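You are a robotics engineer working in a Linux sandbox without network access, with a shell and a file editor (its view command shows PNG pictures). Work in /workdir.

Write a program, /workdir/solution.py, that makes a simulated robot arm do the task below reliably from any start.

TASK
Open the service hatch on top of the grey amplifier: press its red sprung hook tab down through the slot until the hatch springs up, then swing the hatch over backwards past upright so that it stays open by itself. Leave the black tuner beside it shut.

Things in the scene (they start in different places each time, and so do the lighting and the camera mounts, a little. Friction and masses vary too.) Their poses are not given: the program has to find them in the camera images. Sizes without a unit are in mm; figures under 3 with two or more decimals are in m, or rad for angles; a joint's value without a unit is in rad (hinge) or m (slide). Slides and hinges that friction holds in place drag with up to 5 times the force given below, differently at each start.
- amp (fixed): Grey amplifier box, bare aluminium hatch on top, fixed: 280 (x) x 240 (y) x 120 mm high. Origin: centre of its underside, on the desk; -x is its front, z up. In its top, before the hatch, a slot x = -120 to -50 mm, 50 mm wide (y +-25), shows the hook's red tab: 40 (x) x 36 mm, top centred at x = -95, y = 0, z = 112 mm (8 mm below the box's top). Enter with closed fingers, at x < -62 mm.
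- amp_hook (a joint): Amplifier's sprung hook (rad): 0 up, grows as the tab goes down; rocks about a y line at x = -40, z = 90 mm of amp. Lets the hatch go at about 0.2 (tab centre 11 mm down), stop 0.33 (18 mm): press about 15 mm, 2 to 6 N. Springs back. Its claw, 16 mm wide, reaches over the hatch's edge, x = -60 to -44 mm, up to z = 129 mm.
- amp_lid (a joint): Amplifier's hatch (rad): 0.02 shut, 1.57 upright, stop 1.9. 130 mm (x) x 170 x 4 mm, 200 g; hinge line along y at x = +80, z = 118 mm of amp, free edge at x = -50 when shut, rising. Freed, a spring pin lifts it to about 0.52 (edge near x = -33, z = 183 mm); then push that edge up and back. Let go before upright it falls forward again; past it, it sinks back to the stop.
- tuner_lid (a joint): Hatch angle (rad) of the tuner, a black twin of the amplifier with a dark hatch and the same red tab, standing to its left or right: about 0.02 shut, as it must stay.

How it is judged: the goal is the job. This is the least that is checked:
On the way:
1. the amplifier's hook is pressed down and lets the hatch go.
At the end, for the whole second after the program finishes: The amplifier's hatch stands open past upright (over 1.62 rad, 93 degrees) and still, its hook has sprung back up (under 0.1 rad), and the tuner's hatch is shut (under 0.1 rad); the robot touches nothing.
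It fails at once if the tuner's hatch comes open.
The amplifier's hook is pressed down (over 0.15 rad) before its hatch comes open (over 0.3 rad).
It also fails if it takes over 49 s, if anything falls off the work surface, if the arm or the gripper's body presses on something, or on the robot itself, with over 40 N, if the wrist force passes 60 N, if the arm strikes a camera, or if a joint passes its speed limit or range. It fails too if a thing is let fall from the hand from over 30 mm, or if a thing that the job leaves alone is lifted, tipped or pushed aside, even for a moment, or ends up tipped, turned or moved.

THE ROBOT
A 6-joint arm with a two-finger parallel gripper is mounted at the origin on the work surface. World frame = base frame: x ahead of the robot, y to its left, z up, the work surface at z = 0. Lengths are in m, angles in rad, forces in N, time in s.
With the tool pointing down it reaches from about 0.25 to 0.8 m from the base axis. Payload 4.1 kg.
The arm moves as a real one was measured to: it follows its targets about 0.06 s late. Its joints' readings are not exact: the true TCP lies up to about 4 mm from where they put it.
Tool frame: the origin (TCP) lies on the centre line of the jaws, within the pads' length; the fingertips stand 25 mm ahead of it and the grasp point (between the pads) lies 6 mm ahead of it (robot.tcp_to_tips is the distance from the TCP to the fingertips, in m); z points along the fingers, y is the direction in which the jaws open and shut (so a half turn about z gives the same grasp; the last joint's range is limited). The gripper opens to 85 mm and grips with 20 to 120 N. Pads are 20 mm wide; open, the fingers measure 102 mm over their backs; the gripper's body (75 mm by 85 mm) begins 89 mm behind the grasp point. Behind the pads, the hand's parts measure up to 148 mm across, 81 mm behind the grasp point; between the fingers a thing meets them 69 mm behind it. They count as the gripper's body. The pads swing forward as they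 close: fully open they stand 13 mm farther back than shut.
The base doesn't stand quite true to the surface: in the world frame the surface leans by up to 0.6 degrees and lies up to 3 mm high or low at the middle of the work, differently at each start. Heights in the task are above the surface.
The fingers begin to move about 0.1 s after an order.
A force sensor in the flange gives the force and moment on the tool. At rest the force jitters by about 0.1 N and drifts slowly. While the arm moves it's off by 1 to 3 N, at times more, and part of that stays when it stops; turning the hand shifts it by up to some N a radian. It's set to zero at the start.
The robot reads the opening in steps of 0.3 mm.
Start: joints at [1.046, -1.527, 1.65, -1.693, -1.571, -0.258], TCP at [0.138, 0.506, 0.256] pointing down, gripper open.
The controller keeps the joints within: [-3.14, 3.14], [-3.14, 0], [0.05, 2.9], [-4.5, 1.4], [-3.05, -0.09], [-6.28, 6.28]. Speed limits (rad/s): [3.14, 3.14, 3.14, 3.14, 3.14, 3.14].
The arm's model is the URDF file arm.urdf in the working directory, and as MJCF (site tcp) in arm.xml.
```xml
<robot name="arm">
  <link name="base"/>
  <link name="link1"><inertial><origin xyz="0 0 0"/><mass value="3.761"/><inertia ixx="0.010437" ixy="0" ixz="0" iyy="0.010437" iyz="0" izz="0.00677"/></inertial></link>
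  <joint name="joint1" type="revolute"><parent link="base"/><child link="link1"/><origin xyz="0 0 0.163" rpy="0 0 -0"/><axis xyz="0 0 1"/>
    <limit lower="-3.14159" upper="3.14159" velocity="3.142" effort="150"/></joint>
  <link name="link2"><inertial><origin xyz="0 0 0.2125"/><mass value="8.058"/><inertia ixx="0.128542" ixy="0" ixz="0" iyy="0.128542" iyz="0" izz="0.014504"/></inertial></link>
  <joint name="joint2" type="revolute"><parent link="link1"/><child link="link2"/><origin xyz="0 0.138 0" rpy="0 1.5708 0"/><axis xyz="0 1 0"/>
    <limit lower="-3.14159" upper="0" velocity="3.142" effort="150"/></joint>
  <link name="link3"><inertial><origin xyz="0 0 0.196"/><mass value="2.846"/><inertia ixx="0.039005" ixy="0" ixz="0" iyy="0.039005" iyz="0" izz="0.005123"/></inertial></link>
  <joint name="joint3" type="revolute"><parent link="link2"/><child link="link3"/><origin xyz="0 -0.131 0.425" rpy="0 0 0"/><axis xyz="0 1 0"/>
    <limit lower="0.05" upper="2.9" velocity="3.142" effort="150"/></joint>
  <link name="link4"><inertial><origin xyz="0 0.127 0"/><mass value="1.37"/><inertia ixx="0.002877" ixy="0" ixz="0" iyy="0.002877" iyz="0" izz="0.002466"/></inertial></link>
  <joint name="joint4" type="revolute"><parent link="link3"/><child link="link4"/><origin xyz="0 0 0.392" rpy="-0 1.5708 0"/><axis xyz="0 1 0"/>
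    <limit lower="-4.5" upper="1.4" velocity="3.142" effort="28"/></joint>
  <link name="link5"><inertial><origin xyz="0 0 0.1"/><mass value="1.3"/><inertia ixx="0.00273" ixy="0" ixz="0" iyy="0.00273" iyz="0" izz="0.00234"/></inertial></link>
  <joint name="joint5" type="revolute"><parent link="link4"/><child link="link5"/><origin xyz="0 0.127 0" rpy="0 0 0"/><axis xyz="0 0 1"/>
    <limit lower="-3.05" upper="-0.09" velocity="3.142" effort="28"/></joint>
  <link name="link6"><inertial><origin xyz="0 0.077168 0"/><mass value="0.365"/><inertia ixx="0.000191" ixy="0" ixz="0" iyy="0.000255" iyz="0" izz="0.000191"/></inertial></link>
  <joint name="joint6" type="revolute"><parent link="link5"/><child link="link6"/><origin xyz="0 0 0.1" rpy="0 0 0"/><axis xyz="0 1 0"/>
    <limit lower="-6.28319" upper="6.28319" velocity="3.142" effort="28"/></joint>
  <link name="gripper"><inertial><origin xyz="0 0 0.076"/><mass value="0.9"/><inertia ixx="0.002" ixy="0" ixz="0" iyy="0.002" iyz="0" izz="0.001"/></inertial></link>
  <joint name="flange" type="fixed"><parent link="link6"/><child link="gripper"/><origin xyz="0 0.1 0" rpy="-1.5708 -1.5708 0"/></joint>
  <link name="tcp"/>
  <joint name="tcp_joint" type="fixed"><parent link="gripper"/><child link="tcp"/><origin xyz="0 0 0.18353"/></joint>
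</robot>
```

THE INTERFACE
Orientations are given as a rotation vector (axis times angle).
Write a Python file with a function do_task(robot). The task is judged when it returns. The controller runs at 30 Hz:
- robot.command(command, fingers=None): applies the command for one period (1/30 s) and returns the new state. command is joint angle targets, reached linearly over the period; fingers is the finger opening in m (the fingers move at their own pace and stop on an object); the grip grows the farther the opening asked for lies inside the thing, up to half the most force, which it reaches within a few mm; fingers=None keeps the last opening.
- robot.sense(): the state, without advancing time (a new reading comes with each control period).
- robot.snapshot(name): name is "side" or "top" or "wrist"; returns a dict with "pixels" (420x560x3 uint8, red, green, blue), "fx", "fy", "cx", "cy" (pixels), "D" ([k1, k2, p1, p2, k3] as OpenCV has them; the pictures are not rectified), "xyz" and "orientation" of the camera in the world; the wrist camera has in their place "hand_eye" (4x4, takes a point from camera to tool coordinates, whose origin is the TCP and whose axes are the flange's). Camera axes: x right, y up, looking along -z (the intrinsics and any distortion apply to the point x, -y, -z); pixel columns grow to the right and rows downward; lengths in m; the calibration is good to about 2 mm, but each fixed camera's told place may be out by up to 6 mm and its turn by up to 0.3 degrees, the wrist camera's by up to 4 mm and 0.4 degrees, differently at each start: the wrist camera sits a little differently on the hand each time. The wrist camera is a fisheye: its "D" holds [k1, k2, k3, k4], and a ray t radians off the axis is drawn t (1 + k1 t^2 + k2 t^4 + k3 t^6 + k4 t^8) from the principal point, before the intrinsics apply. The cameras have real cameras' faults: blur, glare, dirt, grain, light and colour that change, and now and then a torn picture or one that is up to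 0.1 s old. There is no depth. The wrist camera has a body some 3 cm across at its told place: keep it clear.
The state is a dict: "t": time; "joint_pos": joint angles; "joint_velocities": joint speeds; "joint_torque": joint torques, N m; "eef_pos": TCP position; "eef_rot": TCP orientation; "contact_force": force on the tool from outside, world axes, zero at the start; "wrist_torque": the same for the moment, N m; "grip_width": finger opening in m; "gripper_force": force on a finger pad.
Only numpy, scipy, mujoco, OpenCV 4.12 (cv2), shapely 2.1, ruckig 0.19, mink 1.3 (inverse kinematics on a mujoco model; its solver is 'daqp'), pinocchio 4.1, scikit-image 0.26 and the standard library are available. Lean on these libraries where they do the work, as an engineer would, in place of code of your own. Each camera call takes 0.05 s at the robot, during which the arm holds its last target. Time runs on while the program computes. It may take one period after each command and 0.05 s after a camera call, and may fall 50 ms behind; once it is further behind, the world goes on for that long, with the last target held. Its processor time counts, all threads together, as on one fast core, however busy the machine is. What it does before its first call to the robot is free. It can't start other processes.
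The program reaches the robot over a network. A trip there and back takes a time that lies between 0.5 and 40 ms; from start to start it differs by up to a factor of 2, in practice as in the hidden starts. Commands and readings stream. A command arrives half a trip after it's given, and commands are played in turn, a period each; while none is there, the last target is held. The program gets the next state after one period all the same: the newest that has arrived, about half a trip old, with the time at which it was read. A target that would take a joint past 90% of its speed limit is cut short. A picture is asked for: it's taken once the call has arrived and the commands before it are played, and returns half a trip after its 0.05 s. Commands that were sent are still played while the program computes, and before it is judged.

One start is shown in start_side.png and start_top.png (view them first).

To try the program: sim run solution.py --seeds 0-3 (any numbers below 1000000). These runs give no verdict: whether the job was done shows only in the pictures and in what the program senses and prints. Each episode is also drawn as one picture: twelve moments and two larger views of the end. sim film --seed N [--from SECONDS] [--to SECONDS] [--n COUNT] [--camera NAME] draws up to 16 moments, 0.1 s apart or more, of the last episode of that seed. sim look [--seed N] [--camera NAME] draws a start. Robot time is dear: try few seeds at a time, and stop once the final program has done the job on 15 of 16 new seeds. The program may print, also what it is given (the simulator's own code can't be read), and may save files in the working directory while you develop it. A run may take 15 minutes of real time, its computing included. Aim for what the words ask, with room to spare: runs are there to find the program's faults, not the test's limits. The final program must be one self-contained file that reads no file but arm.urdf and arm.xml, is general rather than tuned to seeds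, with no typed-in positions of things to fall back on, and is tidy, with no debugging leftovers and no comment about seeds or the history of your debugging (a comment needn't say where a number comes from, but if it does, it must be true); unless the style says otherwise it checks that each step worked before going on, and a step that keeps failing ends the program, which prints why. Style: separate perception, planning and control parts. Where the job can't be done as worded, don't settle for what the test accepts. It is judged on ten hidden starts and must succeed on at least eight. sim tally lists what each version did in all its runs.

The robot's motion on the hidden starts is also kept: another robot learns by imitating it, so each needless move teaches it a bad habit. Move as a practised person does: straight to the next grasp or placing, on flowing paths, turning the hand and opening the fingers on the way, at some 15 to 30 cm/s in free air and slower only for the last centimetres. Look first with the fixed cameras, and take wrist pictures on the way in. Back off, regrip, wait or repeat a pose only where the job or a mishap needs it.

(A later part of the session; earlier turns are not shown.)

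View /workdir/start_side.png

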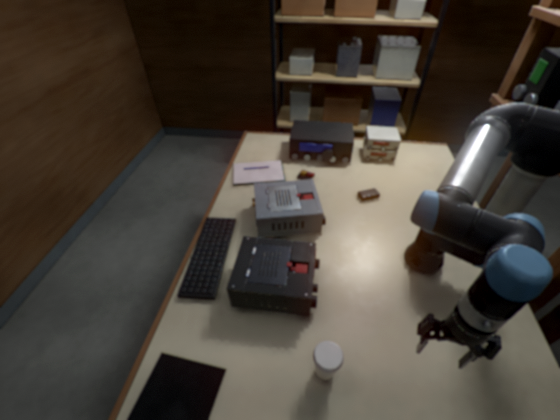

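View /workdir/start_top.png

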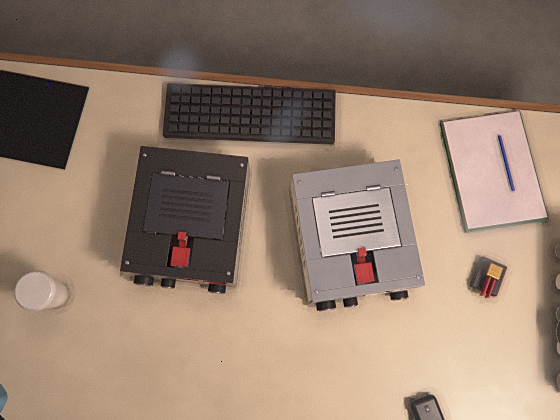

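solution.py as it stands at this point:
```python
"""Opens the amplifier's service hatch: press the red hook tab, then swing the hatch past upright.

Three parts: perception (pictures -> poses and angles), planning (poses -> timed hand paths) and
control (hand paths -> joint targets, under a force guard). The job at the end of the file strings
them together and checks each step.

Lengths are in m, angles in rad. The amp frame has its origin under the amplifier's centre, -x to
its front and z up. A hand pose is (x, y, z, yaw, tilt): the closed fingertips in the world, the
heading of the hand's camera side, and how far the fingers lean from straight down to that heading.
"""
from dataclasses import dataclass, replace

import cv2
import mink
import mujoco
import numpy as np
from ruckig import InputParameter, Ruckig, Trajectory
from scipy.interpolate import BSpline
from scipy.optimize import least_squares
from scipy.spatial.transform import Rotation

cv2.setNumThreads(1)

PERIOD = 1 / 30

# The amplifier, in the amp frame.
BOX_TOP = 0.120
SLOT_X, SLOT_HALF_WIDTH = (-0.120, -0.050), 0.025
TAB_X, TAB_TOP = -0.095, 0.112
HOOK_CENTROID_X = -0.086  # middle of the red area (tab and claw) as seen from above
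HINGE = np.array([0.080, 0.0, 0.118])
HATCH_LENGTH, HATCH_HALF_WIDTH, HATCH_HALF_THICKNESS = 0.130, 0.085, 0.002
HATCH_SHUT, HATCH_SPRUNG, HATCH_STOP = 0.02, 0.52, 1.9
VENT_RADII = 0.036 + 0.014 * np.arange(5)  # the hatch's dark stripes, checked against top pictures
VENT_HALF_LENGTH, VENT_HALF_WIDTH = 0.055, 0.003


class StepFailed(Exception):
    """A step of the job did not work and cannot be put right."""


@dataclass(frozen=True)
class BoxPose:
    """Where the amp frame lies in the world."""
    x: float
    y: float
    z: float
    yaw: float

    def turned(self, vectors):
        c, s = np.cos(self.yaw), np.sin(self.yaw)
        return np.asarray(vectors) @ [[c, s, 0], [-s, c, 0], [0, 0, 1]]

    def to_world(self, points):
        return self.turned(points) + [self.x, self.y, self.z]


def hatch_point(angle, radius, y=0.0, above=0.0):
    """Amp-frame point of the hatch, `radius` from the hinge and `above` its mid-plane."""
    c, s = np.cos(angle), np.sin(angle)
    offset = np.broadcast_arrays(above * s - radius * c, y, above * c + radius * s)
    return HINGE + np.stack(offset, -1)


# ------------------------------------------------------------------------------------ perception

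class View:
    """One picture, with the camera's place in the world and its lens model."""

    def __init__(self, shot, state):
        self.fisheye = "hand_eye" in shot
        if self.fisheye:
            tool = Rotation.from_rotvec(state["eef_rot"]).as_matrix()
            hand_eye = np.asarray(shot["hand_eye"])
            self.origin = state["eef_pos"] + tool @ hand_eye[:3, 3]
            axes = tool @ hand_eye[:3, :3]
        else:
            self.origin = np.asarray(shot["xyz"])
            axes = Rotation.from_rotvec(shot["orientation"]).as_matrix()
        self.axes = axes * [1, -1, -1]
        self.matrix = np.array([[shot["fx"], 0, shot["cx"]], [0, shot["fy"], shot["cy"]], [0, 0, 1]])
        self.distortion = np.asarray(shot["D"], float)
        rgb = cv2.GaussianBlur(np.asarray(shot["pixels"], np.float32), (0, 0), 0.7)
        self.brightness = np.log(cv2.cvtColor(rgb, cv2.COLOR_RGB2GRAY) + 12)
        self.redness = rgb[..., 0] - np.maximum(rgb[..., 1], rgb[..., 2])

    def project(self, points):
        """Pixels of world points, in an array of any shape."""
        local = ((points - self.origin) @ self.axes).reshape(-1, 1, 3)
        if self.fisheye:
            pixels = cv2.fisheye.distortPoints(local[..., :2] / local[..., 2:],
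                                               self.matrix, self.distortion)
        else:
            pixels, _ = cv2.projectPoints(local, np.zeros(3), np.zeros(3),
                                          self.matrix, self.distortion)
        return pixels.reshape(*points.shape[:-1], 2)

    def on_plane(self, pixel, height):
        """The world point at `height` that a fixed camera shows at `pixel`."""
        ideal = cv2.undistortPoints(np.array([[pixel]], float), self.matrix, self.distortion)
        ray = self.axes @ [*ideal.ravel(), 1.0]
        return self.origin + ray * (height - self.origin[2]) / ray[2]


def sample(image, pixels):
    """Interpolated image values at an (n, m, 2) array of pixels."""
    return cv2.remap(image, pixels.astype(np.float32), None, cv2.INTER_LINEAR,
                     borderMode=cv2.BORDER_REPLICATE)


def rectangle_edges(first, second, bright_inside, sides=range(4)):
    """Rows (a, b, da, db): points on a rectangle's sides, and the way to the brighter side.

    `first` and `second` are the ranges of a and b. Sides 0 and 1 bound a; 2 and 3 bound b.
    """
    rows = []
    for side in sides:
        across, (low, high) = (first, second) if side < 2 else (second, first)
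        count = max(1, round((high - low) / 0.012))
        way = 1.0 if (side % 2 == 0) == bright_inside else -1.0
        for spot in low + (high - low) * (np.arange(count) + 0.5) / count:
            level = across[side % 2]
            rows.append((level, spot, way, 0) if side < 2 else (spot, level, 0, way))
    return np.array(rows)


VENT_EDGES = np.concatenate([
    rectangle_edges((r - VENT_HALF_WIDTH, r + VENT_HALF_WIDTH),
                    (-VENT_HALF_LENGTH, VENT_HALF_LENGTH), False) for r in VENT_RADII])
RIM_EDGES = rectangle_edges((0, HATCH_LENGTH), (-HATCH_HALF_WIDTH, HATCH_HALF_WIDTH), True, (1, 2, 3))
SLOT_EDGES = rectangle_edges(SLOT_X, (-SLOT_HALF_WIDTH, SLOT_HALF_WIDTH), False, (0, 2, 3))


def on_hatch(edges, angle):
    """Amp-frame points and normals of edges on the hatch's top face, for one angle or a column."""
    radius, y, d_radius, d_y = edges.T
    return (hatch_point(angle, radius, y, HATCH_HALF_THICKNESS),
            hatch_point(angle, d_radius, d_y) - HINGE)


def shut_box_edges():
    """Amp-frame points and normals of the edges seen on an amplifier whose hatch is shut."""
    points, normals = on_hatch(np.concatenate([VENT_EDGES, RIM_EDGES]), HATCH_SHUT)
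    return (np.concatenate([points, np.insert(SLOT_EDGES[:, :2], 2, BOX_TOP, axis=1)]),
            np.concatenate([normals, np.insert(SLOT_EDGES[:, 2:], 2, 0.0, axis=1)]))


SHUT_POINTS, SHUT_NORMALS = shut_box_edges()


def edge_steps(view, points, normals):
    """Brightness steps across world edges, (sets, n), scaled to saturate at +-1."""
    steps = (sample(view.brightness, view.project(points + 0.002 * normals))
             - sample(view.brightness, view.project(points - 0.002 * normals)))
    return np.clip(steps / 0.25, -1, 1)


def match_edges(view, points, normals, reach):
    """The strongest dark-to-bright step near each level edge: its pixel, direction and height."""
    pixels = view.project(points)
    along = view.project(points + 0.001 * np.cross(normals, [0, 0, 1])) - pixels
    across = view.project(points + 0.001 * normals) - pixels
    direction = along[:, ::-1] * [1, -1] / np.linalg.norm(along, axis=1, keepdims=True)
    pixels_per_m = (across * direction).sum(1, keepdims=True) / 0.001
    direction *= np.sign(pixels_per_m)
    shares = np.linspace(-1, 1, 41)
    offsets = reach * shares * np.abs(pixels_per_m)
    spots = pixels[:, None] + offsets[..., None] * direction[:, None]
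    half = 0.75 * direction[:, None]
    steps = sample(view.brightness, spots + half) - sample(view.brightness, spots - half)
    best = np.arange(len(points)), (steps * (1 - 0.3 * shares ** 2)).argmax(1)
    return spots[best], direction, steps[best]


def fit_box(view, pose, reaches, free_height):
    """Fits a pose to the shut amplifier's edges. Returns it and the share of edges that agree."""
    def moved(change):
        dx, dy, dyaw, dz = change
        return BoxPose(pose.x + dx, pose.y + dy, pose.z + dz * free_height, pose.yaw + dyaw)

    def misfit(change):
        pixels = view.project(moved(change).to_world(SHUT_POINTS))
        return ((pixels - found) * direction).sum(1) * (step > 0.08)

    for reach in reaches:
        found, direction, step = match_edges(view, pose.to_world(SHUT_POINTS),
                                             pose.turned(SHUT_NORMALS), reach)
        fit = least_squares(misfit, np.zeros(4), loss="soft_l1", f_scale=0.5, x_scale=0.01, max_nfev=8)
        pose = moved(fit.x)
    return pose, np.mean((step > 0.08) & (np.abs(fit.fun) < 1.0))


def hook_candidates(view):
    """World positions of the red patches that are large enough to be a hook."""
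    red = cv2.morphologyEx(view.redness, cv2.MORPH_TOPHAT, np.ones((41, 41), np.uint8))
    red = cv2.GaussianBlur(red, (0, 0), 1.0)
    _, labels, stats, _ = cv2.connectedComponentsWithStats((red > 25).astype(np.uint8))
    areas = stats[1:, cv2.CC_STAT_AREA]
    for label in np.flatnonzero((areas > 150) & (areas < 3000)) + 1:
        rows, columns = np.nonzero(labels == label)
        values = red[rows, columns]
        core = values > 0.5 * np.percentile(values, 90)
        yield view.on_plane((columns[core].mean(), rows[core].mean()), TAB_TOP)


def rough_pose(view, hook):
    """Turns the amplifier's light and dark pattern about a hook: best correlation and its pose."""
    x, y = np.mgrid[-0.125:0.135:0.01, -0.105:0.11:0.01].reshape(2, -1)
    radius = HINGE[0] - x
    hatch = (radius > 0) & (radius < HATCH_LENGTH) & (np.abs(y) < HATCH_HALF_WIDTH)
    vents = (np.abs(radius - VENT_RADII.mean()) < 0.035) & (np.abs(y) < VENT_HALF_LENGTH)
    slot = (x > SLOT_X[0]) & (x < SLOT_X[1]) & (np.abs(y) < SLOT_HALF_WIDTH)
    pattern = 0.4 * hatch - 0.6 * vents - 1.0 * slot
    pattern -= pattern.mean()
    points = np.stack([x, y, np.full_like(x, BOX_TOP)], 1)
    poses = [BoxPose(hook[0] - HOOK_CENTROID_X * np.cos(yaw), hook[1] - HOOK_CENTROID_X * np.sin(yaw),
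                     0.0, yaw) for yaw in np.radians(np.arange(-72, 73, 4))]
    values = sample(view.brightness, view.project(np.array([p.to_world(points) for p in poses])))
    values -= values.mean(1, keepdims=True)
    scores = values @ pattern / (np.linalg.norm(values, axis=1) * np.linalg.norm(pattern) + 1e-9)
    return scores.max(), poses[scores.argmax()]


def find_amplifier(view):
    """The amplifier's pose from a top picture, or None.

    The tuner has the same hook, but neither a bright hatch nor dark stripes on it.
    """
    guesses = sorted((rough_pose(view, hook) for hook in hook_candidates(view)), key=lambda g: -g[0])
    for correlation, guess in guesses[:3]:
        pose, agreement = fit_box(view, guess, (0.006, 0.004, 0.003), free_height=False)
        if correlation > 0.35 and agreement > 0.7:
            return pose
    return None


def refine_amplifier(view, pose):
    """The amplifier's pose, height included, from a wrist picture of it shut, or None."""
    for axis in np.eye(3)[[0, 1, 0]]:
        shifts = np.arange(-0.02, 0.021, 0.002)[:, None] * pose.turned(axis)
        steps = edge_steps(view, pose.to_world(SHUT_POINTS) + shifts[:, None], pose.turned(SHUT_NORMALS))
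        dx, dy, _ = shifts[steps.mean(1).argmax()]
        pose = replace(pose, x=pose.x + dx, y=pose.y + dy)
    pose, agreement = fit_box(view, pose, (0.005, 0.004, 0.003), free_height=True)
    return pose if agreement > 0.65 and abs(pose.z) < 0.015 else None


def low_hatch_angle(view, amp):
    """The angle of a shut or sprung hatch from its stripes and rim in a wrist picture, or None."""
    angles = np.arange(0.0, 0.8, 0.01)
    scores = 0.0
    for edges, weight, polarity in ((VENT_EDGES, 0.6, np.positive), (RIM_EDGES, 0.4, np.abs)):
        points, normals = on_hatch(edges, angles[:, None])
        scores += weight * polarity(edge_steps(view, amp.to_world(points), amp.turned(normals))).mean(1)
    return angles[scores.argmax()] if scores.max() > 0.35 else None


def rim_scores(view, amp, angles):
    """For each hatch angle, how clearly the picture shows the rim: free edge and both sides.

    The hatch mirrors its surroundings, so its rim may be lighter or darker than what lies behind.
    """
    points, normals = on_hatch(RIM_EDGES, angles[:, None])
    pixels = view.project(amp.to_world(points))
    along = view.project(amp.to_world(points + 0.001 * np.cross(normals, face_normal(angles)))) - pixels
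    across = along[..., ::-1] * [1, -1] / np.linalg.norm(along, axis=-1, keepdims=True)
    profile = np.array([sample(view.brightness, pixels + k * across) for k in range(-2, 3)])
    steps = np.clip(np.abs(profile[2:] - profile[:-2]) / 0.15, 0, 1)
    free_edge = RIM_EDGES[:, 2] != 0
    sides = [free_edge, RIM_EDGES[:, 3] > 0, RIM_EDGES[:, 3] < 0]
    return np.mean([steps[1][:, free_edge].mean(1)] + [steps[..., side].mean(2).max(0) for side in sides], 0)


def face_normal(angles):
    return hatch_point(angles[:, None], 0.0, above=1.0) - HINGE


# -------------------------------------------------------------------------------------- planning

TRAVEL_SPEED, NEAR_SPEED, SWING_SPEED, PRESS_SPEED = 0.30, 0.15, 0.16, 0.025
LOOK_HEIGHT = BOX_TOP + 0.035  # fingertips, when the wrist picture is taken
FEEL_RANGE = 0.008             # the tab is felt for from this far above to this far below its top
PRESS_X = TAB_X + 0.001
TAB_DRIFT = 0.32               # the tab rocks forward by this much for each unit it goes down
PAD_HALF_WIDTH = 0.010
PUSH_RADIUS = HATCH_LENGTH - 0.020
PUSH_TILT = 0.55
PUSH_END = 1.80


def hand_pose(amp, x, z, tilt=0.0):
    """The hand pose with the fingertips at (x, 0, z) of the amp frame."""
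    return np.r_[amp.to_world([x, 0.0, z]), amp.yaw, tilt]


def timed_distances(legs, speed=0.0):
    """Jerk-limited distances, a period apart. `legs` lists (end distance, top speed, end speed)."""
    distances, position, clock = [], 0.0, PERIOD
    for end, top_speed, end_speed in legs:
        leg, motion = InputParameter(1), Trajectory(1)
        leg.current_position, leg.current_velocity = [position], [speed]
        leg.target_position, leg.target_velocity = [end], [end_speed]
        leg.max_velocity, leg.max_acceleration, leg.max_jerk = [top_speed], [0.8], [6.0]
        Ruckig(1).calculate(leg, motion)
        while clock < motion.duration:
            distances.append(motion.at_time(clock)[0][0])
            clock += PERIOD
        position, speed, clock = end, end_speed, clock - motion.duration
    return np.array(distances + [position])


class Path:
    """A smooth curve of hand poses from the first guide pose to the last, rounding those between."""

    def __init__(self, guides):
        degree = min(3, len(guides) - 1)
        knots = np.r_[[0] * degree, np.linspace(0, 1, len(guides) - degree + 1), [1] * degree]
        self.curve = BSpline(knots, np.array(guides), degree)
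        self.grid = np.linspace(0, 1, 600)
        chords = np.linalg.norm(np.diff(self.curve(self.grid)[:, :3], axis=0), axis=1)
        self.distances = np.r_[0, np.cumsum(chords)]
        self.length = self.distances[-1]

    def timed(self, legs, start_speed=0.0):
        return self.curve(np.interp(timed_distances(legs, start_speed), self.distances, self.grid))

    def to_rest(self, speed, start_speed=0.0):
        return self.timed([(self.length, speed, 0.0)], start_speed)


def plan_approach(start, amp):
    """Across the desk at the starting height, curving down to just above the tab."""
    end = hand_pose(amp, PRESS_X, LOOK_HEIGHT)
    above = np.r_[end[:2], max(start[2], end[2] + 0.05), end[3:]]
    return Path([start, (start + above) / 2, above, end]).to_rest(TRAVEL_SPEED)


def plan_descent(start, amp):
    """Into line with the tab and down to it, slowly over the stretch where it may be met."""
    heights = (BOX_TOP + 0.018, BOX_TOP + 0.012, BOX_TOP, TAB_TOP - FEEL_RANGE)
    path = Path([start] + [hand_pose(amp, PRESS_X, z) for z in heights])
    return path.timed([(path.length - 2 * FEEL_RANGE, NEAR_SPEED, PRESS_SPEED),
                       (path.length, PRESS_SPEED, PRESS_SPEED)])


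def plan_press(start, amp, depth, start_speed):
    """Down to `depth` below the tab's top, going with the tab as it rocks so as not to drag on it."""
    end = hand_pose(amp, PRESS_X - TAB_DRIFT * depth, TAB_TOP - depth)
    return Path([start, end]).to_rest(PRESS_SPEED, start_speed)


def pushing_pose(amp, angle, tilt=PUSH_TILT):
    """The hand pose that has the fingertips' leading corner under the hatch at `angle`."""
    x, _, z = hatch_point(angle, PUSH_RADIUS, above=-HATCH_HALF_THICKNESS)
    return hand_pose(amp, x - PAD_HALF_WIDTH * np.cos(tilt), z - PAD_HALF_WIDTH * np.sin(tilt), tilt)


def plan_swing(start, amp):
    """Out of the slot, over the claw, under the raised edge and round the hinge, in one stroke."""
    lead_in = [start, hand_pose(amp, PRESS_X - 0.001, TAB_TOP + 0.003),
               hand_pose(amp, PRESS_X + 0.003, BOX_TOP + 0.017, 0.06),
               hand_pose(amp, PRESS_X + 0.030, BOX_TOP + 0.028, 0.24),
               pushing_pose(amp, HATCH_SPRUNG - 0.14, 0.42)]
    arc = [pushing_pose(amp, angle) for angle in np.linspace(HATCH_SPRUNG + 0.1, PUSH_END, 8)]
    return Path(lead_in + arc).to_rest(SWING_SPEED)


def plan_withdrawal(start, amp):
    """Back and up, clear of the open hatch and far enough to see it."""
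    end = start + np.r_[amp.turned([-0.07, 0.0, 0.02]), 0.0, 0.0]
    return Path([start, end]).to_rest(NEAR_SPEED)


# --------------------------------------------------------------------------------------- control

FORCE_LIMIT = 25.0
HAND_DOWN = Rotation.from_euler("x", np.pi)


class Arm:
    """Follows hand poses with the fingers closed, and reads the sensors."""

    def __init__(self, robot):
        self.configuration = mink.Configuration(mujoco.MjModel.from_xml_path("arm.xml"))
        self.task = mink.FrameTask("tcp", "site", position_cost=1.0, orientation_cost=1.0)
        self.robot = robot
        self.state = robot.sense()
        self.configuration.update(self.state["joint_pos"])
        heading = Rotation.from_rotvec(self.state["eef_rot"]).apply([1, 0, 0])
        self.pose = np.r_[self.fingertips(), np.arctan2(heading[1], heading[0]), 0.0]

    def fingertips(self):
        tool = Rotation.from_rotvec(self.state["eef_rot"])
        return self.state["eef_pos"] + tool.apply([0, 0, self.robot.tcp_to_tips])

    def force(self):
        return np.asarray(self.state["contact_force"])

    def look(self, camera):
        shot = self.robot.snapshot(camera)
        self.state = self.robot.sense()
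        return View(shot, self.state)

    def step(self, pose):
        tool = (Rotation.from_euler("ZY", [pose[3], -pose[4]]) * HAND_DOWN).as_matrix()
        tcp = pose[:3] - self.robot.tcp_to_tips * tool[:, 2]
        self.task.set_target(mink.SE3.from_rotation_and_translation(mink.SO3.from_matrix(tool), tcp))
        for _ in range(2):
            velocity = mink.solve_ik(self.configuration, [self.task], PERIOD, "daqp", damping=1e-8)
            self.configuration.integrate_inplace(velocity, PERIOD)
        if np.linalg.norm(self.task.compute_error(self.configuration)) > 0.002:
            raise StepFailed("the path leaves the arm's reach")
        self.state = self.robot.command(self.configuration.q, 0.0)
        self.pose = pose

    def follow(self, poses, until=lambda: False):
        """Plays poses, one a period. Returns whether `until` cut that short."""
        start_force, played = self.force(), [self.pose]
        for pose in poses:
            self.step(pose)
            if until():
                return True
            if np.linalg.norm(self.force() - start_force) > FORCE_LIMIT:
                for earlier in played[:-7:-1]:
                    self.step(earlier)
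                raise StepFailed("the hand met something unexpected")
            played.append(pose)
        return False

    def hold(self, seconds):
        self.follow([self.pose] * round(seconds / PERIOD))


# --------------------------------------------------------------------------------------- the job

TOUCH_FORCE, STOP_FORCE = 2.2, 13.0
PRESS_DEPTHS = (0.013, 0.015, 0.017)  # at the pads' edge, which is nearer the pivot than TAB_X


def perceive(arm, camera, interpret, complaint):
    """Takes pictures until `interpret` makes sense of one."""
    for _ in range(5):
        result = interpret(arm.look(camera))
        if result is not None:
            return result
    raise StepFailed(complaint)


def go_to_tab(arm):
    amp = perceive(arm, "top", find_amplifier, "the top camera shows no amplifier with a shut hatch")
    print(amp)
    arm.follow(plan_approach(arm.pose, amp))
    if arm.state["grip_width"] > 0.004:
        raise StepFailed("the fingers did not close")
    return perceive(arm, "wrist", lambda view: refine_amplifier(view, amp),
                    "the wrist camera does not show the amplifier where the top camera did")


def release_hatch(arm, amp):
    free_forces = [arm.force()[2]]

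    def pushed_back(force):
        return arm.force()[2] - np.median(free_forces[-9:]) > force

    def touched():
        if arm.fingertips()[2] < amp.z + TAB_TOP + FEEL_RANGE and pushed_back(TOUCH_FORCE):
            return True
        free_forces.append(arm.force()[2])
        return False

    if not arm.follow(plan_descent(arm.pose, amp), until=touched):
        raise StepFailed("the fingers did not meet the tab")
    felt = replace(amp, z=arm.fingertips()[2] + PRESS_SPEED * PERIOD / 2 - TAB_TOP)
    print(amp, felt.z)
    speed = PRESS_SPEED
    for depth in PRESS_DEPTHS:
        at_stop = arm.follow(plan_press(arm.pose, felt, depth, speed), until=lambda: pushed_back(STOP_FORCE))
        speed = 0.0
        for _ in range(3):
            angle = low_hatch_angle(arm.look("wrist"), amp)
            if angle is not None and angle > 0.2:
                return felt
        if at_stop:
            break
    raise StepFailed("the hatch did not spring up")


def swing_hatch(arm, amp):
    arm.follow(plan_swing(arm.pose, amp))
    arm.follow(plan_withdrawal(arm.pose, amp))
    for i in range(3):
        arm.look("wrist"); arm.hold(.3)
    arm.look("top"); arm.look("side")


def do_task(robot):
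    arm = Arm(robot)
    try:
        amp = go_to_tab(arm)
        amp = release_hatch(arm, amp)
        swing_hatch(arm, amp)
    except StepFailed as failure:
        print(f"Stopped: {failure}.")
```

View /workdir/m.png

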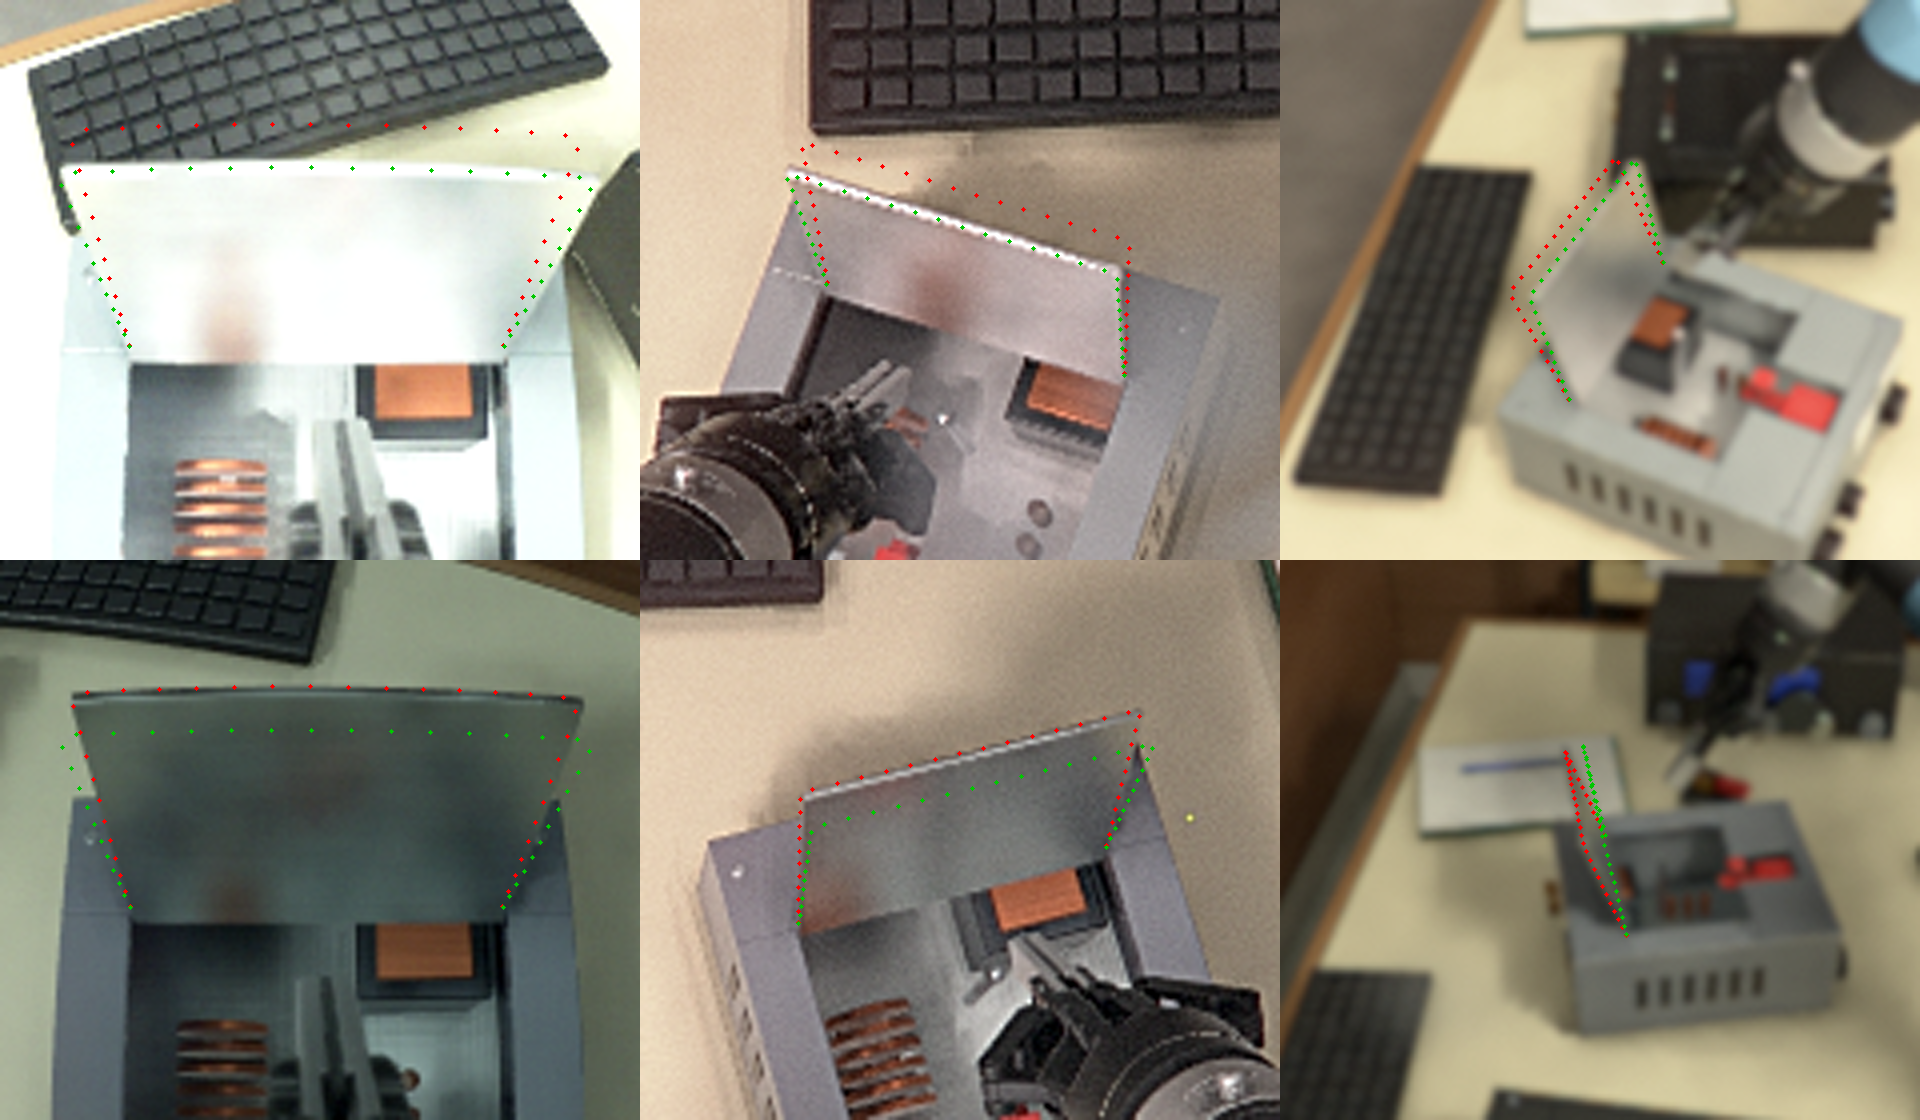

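```bash
cd /workdir; python - <<'E'
s=open('solution.py').read()
a=s.index('def low_hatch_angle'); b=s.index('# -------------------------------------------------------------------------------------- planning')
s=s[:a]+'''def low_hatch_angle(view, amp):
    """The angle of a shut or sprung hatch in a wrist picture, or None if its stripes don't show."""
    angles = np.arange(0.0, 0.8, 0.01)
    points, normals = on_hatch(VENT_EDGES, angles[:, None])
    scores = edge_steps(view, amp.to_world(points), amp.turned(normals)).mean(1)
    return angles[scores.argmax()] if scores.max() > 0.3 else None


def rim_scores(view, amp, angles):
    """For each hatch angle, how clearly a picture shows the free edge and the two sides.

    The hatch mirrors its surroundings, so it may be lighter or darker than what lies behind it.
    """
    def clarity(radius, y, above, slack):
        pixels = view.project(amp.to_world(hatch_point(angles[:, None], radius, y, above)))
        along = np.gradient(pixels, axis=1)
        across = along[..., ::-1] * [1, -1] / np.linalg.norm(along, axis=-1, keepdims=True)
        profile = np.array([sample(view.brightness, pixels + k * across)
                            for k in range(-1 - slack, 2 + slack)])
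        return np.tanh(np.abs(profile[2:] - profile[:-2]) / 0.2).mean(2).max(0)

    shares = np.linspace(0.05, 0.95, 14)
    free_edge = [clarity(HATCH_LENGTH, HATCH_HALF_WIDTH * (2 * shares - 1), face, 0)
                 for face in (-HATCH_HALF_THICKNESS, HATCH_HALF_THICKNESS)]
    sides = [clarity(HATCH_LENGTH * shares, y, 0.0, 1) for y in (-HATCH_HALF_WIDTH, HATCH_HALF_WIDTH)]
    return np.mean(free_edge + sides, 0)


def high_hatch_angle(sightings):
    """The angle of a nearly upright hatch from (view, amplifier pose) pairs, or None."""
    angles = np.arange(1.3, 2.0, 0.005)
    scores = np.mean([rim_scores(view, amp, angles) for view, amp in sightings], 0)
    scores = gaussian_filter1d(scores, 2.0)
    return angles[scores.argmax()] if scores.max() > 0.35 else None


'''+s[b:]
s=s.replace("from scipy.optimize","from scipy.ndimage import gaussian_filter1d\nfrom scipy.optimize")
s=s.replace("HATCH_SHUT, HATCH_SPRUNG, HATCH_STOP = 0.02, 0.52, 1.9","HATCH_SHUT, HATCH_SPRUNG, HATCH_STOP = 0.02, 0.52, 1.9")
s=s.replace("PUSH_END = 1.80","PUSH_END = HATCH_STOP - 0.02  # friction may hold the hatch wherever it is left")
a=s.index('def plan_swing'); b=s.index('def plan_withdrawal')
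s=s[:a]+'''def plan_swing(start, amp):
    """Out of the slot, over the claw, under the raised edge and round the hinge, in one stroke.

    Returns the stroke and its slow last centimetre, in which the hatch may meet its stop.
    """
    out_of_slot = [hand_pose(amp, PRESS_X - 0.001, TAB_TOP + 0.003),
                   hand_pose(amp, PRESS_X + 0.003, BOX_TOP + 0.017, 0.06)]
    under_edge = [hand_pose(amp, PRESS_X + 0.030, BOX_TOP + 0.028, 0.24),
                  pushing_pose(amp, HATCH_SPRUNG - 0.14, 0.42)]
    arc = [pushing_pose(amp, angle) for angle in np.linspace(HATCH_SPRUNG + 0.1, PUSH_END, 8)]
    path = Path([start] + [pose for pose in out_of_slot if pose[2] > start[2]] + under_edge + arc)
    poses = path.timed([(path.length - 0.008, SWING_SPEED, SEAT_SPEED), (path.length, SEAT_SPEED, 0.0)])
    far = np.linalg.norm(poses[:, :3] - poses[-1, :3], axis=1) > 0.010
    return poses[far], poses[~far]


def plan_lift(start, amp):
    """Straight up out of the slot."""
    return Path([start, hand_pose(amp, PRESS_X, LOOK_HEIGHT)]).to_rest(NEAR_SPEED)


'''+s[b:]
s=s.replace("TRAVEL_SPEED, NEAR_SPEED, SWING_SPEED, PRESS_SPEED = 0.30, 0.15, 0.16, 0.025","TRAVEL_SPEED, NEAR_SPEED, SWING_SPEED = 0.30, 0.18, 0.16\nPRESS_SPEED, SEAT_SPEED = 0.025, 0.035")
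s=s.replace("FORCE_LIMIT = 25.0","FORCE_LIMIT = 30.0")
s=s.replace('''        self.configuration.update(self.state["joint_pos"])
''','''        self.force_zero = np.zeros(3)
        self.configuration.update(self.state["joint_pos"])
''')
s=s.replace('''        return np.asarray(self.state["contact_force"])
''','''        return self.state["contact_force"] - self.force_zero

    def zero_force(self):
        """Takes the present reading as no contact."""
        self.force_zero = np.array(self.state["contact_force"])
''')
s=s.replace('''        start_force, played = self.force(), [self.pose]
''','''        limit, played = max(FORCE_LIMIT, np.linalg.norm(self.force()) + 5.0), [self.pose]
''').replace("np.linalg.norm(self.force() - start_force) > FORCE_LIMIT","np.linalg.norm(self.force()) > limit")
a=s.index('TOUCH_FORCE, STOP_FORCE')
s=s[:a]+'''TOUCH_FORCE, HOOK_STOP_FORCE, HATCH_STOP_FORCE = 2.0, 13.0, 4.0
PRESS_DEPTHS = (0.013, 0.0155, 0.018, 0.021)  # at the pads' edge, nearer the pivot than TAB_X
HATCH_FREE, HATCH_OPEN = 0.2, 1.7


def perceive(arm, camera, interpret, complaint):
    """Takes pictures until `interpret` makes sense of one."""
    for _ in range(6):
        result = interpret(arm.look(camera))
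        if result is not None:
            return result
    raise StepFailed(complaint)


def go_above_tab(arm, amp):
    arm.follow(plan_approach(arm.pose, amp))
    arm.hold(2 * PERIOD)  # the arm lags its targets, and a picture can be a little old
    arm.zero_force()
    if arm.state["grip_width"] > 0.004:
        raise StepFailed("the fingers did not close")


def hatch_is_free(arm, amp):
    """Whether the hatch is up off the claw, allowing it a few pictures' time to rise."""
    angles = (low_hatch_angle(arm.look("wrist"), amp) for _ in range(3))
    return any(angle is not None and angle > HATCH_FREE for angle in angles)


def feel_for_tab(arm, amp):
    """Descends onto the tab. Returns the amplifier's pose at the height felt, or else as seen."""
    heights, forces = [], []

    def touched():
        heights.append(arm.fingertips()[2])
        forces.append(arm.force()[2])
        return (len(forces) > 6 and heights[-1] < amp.z + TAB_TOP + FEEL_RANGE
                and min(forces[-2:]) - np.median(forces[-14:-2]) > TOUCH_FORCE)

    if arm.follow(plan_descent(arm.pose, amp), until=touched):
        return replace(amp, z=(heights[-3] + heights[-2]) / 2 - TAB_TOP)
    return amp


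def release_hatch(arm, amp):
    """Presses the tab until the hatch is seen to spring up."""
    felt, speed = feel_for_tab(arm, amp), PRESS_SPEED
    for depth in PRESS_DEPTHS:
        at_stop = arm.follow(plan_press(arm.pose, felt, depth, speed),
                             until=lambda: arm.force()[2] > HOOK_STOP_FORCE)
        if hatch_is_free(arm, amp):
            return
        if at_stop:
            break
        speed = 0.0
    arm.follow(plan_lift(arm.pose, amp))
    raise StepFailed("the tab was pressed, but the hatch did not spring up")


def swing_hatch(arm, amp):
    """Carries the sprung hatch over to its stop and lets go of it."""
    stroke, finish = plan_swing(arm.pose, amp)
    arm.follow(stroke)
    backwards, carrying_force = amp.turned([1.0, 0.0, 0.0]), arm.force()
    arm.follow(finish, until=lambda: (carrying_force - arm.force()) @ backwards > HATCH_STOP_FORCE)
    arm.follow(plan_withdrawal(arm.pose, amp))


def resting_angle(arm, amp, amp_from_top):
    """The hatch's angle once two looks in a row agree on it."""
    previous = None
    for _ in range(12):
        wrist, top = arm.look("wrist"), arm.look("top")
        angle = low_hatch_angle(wrist, amp)
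        if angle is None:
            angle = high_hatch_angle([(wrist, amp), (top, amp_from_top)])
        if angle is not None and previous is not None and abs(angle - previous) < 0.012:
            return angle
        previous = angle
        arm.hold(0.2)
    raise StepFailed("the hatch was not seen to come to rest")


def open_hatch(arm):
    """Does the job. Returns the angle at which the hatch stands."""
    amp_from_top = perceive(arm, "top", find_amplifier,
                            "the top camera shows no amplifier with a shut hatch")
    go_above_tab(arm, amp_from_top)
    amp = perceive(arm, "wrist", lambda view: refine_amplifier(view, amp_from_top),
                   "the wrist camera does not show the amplifier where the top camera did")
    angle = HATCH_SHUT
    for attempt in range(3):
        if attempt:
            print(f"The hatch came back down to {angle:.2f} rad; trying again.")
            go_above_tab(arm, amp)
        if angle < HATCH_FREE:
            release_hatch(arm, amp)
        swing_hatch(arm, amp)
        angle = resting_angle(arm, amp, amp_from_top)
        if angle > HATCH_OPEN:
            return angle
        if angle > HATCH_SPRUNG + 0.3:
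            raise StepFailed(f"the hatch stands at only {angle:.2f} rad")
    raise StepFailed("the hatch would not stay open")


def do_task(robot):
    try:
        print(f"The hatch stands open at {open_hatch(Arm(robot)):.2f} rad.")
    except StepFailed as failure:
        print(f"Stopped: {failure}.")
'''
open('solution.py','w').write(s)
E
cat > ev.py <<'E'
from solution import *
import solution,pickle,glob,sys,time
np.set_printoptions(precision=2,suppress=True,linewidth=220)
out=[]
for f in sorted(glob.glob('data/r_*'))[-int(sys.argv[1]):]:
    L=pickle.load(open(f,'rb'));S=L['shots']; V=[(n,View(r,s),r) for n,r,s in S if n!='side']
    top=find_amplifier(V[0][1]); w=refine_amplifier(V[1][1],top)
    qa=fit_box(V[0][1],top,(.003,),False)[1]; qb=fit_box(V[1][1],w,(.003,),True)[1]
    def low(v):
        A=np.arange(0,.8,.01);p,n=on_hatch(VENT_EDGES,A[:,None]);sc=edge_steps(v,w.to_world(p),w.turned(n)).mean(1);return f'{A[sc.argmax()]:.2f}/{sc.max():.2f}'
    A=np.arange(1.3,2,.005); W=[v for v in V if v[0]=='wrist'];T=V[-1]
    sw,st=rim_scores(W[-1][1],w,A),rim_scores(T[1],top,A); sc=gaussian_filter1d((sw+st)/2,2)
    t=np.array([s['t'] for q,s in L['steps']]);F=np.array([s['contact_force'] for q,s in L['steps']]);Z=np.array([s['eef_pos'][2]-.025 for q,s in L['steps']])
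    t1,t2=S[1][2]['t'],S[2][2]['t']; m=(t>t1)&(t<t2); fz=F[m,2]-F[m,2][0]; k=np.argmax(fz>2.5)
    print(f[-10:-4],f'agree {qa:.2f} {qb:.2f} d',np.array([w.x-top.x,w.y-top.y,w.z])*1e3,f'touch-seen {(Z[m][k]-w.z-.112)*1e3:.1f} F {fz[k+2]:.1f} max {fz.max():.1f} pre {fz[:k].max():.1f} depth {(Z[m][k]-Z[m].min())*1e3:.1f}',
      'low',[low(v[1]) for v in W[1:]],f'hi w {A[sw.argmax()]:.2f} t {A[st.argmax()]:.2f} both {A[sc.argmax()]:.2f}/{sc.max():.2f} oth {sc[abs(A-A[sc.argmax()])>.1].max():.2f}')
    row=[]
    for (n,v,r),p,pt in ((W[1],w,[-.03,0,.12]),(W[-1],w,[.09,0,.17]),(T,top,[.02,0,.15])):
        c=np.clip(v.project(p.to_world(np.array([pt])))[0].astype(int)-[100,100],0,[360,220])
        im=r['pixels'][c[1]:c[1]+200,c[0]:c[0]+200,::-1].copy()
        im=cv2.resize(im,(300,300),interpolation=cv2.INTER_CUBIC)
        if row:
            for u in v.project(p.to_world(on_hatch(RIM_EDGES,A[sc.argmax()])[0]))[::2]: cv2.circle(im,tuple(((u-c+.5)*1.5).astype(int).tolist()),1,(0,0,255),-1)
        row.append(im)
    out.append(np.hstack(row))
if len(out)%2: out.append(out[0]*0)
cv2.imwrite('m.png',np.vstack([np.hstack(out[i:i+2]) for i in range(0,len(out),2)]))
E
python ev.py 2; cat solution.py wrap.py > dev.py; sim run dev.py --seeds 0,2,3,4 || sim run dev.py --seeds 2-5; python ev.py 4
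```

View /workdir/m.png

```text
197002 agree 0.99 0.96 d [-4.62  2.18  6.11] touch-seen -0.6 F 5.9 max 6.3 pre 0.7 depth 12.1 low ['0.25/1.00', '0.35/0.06', '0.35/0.09', '0.35/0.08'] hi w 1.79 t 1.77 both 1.77/0.57 oth 0.32
554133 agree 0.99 0.95 d [ 2.16 -3.64  1.94] touch-seen 0.1 F 5.4 max 5.8 pre 2.2 depth 11.4 low ['0.30/1.00', '0.43/0.06', '0.38/0.07', '0.68/0.06'] hi w 1.92 t 1.87 both 1.89/0.55 oth 0.30
seed 0: ran (8.46 s, 0.05 s of it while the program computed)
  peaks (forces smoothed over 0.04 s; joint_speed as a share of its limit): {'wrist_N': 8.79, 'joint_speed': 0.38}
  printed:
    The hatch stands open at 1.85 rad.
    data/r_1799214766087159076.pkl
seed 2: ran (8.46 s, 0.07 s of it while the program computed)
  peaks (forces smoothed over 0.04 s; joint_speed as a share of its limit): {'wrist_N': 9.36, 'joint_speed': 0.38}
  printed:
    The hatch stands open at 1.91 rad.
    data/r_1799214765944285106.pkl
seed 3: ran (9.66 s)
  peaks (forces smoothed over 0.04 s; joint_speed as a share of its limit): {'wrist_N': 8.95, 'joint_speed': 0.33}
  printed:
    The hatch stands open at 1.90 rad.
    data/r_1799214767090555887.pkl
seed 4: ran (8.42 s, 0.07 s of it while the program computed)
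  peaks (forces smoothed over 0.04 s; joint_speed as a share of its limit): {'wrist_N': 9.9, 'joint_speed': 0.38}
  printed:
    The hatch stands open at 1.91 rad.
    data/r_1799214767647226282.pkl
seed 0 drawn, picture: /workdir/pics/film_14_0.png
seed 2 drawn, picture: /workdir/pics/film_14_2.png
seed 3 drawn, picture: /workdir/pics/film_14_3.png
seed 4 drawn, picture: /workdir/pics/film_14_4.png
4 run
285106 agree 0.99 0.97 d [-6.53  0.57  1.43] touch-seen 0.4 F 5.9 max 6.4 pre 0.8 depth 12.1 low ['0.24/1.00', '0.11/0.10', '0.11/0.11'] hi w 1.91 t 1.92 both 1.91/0.73 oth 0.42
159076 agree 0.99 0.95 d [-4.61  2.17  6.21] touch-seen -0.6 F 6.2 max 6.4 pre 1.2 depth 12.1 low ['0.24/1.00', '0.18/0.13', '0.20/0.11'] hi w 1.86 t 1.84 both 1.85/0.57 oth 0.35
555887 agree 0.99 0.96 d [ 1.27  4.86 -1.  ] touch-seen -2.1 F 5.8 max 6.7 pre 1.1 depth 12.1 low ['0.20/1.00', '0.26/1.00', '0.27/0.22', '0.27/0.21'] hi w 1.90 t 1.90 both 1.90/0.81 oth 0.51
226282 agree 0.99 0.93 d [3.16 2.39 0.57] touch-seen 3.5 F 7.0 max 7.3 pre 1.9 depth 11.3 low ['0.13/1.00', '0.18/1.00', '0.23/1.00', '0.73/0.17', '0.73/0.16'] hi w 1.92 t 1.90 both 1.91/0.66 oth 0.40
```

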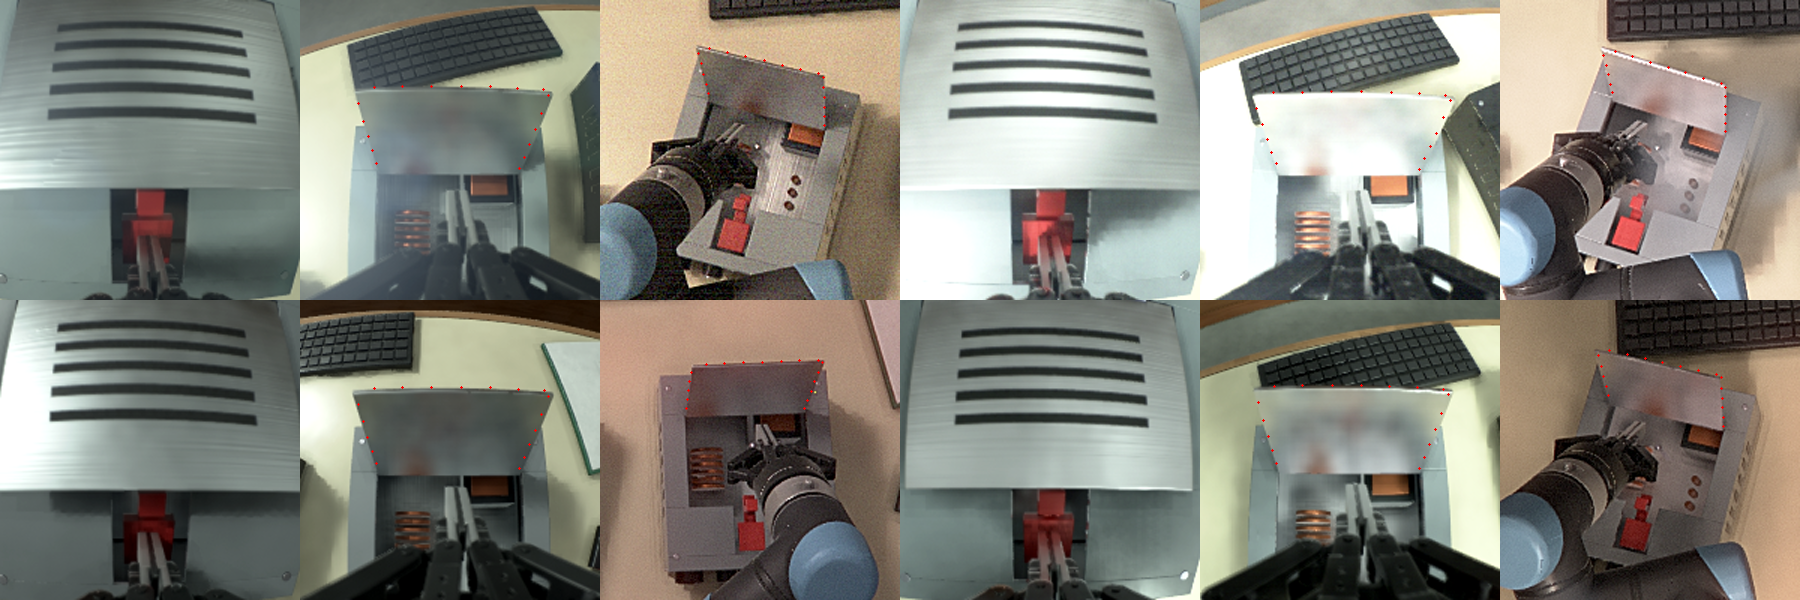

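```bash
cd /workdir; sed -i 's/if scores.max() > 0.3 else None/if scores.max() > 0.45 else None/; s/HATCH_FREE, HATCH_OPEN = 0.2, 1.7/HATCH_FREE, HATCH_OPEN = 0.13, 1.7/' solution.py
cat > fault.py <<'E'

PRESS_DEPTHS=(0.006,)+PRESS_DEPTHS
_sw=swing_hatch; _n=[0]
def swing_hatch(arm,amp):
    global PUSH_END
    PUSH_END=1.15 if _n[0]==0 else 1.88; _n[0]+=1
    _sw(arm,amp)
E
cat solution.py fault.py wrap.py > dev.py; sim run dev.py --seeds 1,5; python ev.py 2
python - <<'E'
from solution import *
import pickle,glob
for f in sorted(glob.glob('data/r_*'))[:2]:
    V=[View(r,s) for n,r,s in pickle.load(open(f,'rb'))['shots']]
    w=refine_amplifier(V[1],find_amplifier(V[0])); print(low_hatch_angle(V[1],w),low_hatch_angle(V[2],w))
E
ls -t pics | head -2
```

```text
seed 1: ran (13.48 s, 0.05 s of it while the program computed)
  peaks (forces smoothed over 0.04 s; joint_speed as a share of its limit): {'wrist_N': 8.09, 'joint_speed': 0.59}
  printed:
    The hatch came back down to 0.52 rad; trying again.
    The hatch stands open at 1.89 rad.
    data/r_1799214820381099529.pkl
seed 5: ran (13.92 s, 0.06 s of it while the program computed)
  peaks (forces smoothed over 0.04 s; joint_speed as a share of its limit): {'wrist_N': 12.49, 'joint_speed': 0.56}
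  printed:
    The hatch came back down to 0.56 rad; trying again.
    The hatch stands open at 1.92 rad.
    data/r_1799214821728767007.pkl
seed 1 drawn, picture: /workdir/pics/film_16_1.png
seed 5 drawn, picture: /workdir/pics/film_16_5.png
2 run
099529 agree 0.99 0.95 d [ 2.09 -3.65  2.18] touch-seen 0.0 F 6.0 max 6.1 pre 0.2 depth 5.2 low ['0.00/1.00', '0.00/1.00', '0.00/1.00', '0.32/1.00', '0.52/0.95', '0.52/0.96', '0.24/0.17', '0.24/0.16'] hi w 1.92 t 1.89 both 1.89/0.55 oth 0.29
767007 agree 0.99 0.97 d [ 5.26 -1.16 -3.03] touch-seen 1.6 F 8.2 max 8.6 pre 1.1 depth 5.3 low ['0.00/1.00', '0.00/1.00', '0.00/1.00', '0.30/1.00', '0.23/0.31', '0.57/0.97', '0.55/1.00', '0.56/1.00', '0.73/0.13', '0.73/0.11'] hi w 1.94 t 1.33 both 1.92/0.54 oth 0.46
0.0 0.52
0.0 0.53
film_16_5.png
film_16_1.png
```

View /workdir/pics/film_16_5.png

View /workdir/m.png

```bash
cd /workdir; sim film --seed 4 --from 3.2 --to 7.6 --n 16 --camera side
```

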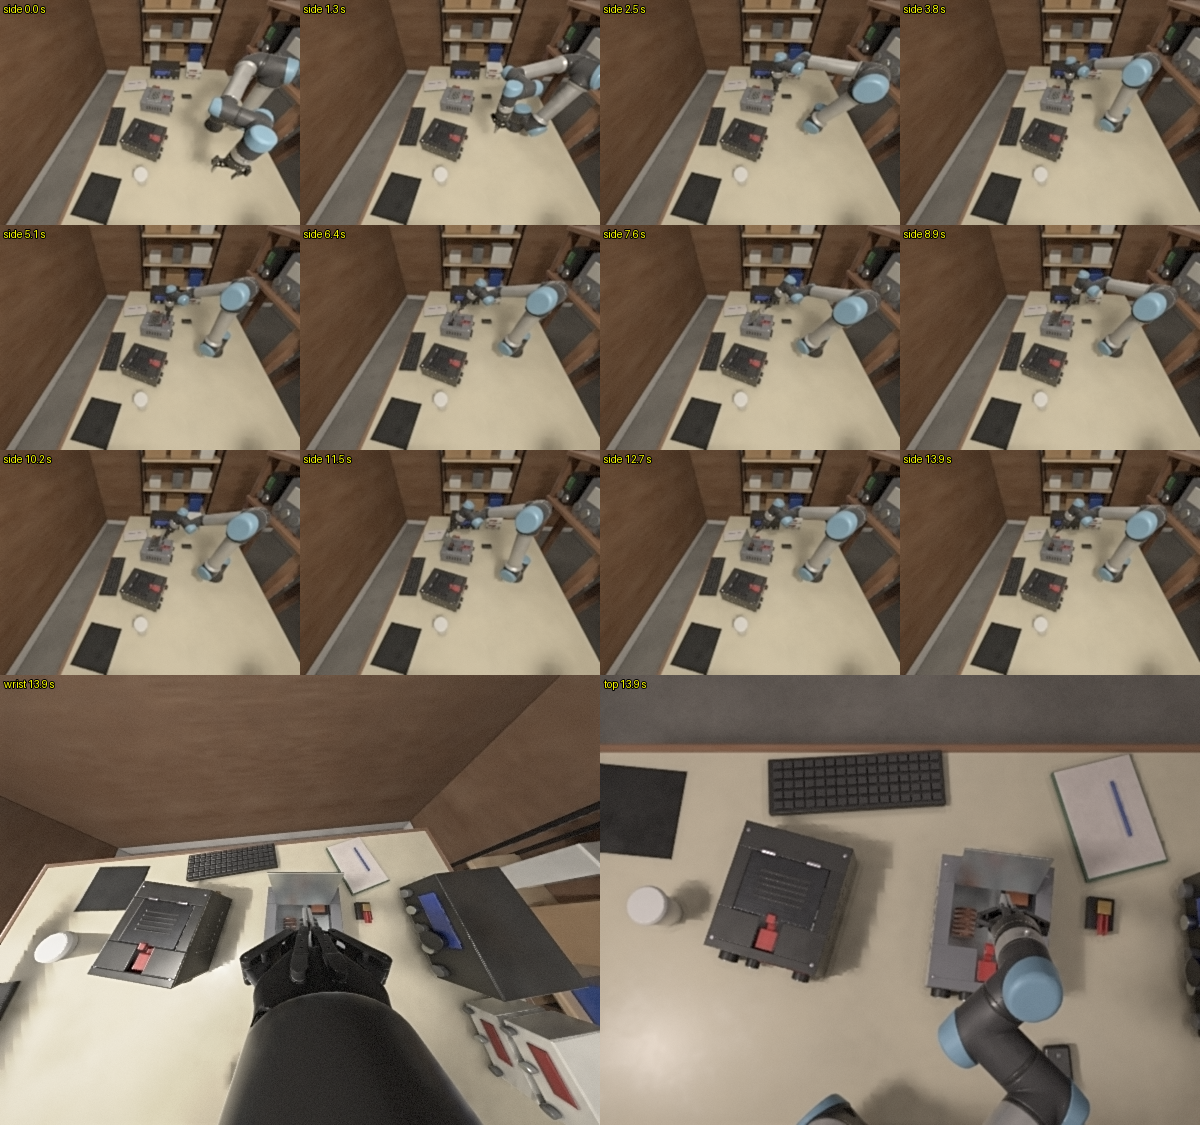

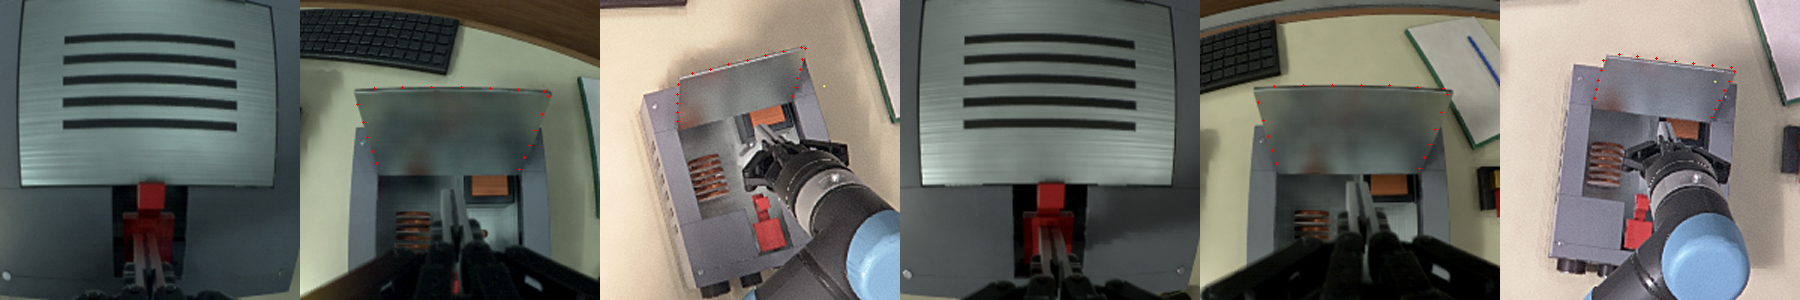

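```text
picture: /workdir/pics/part_0_4.png
```

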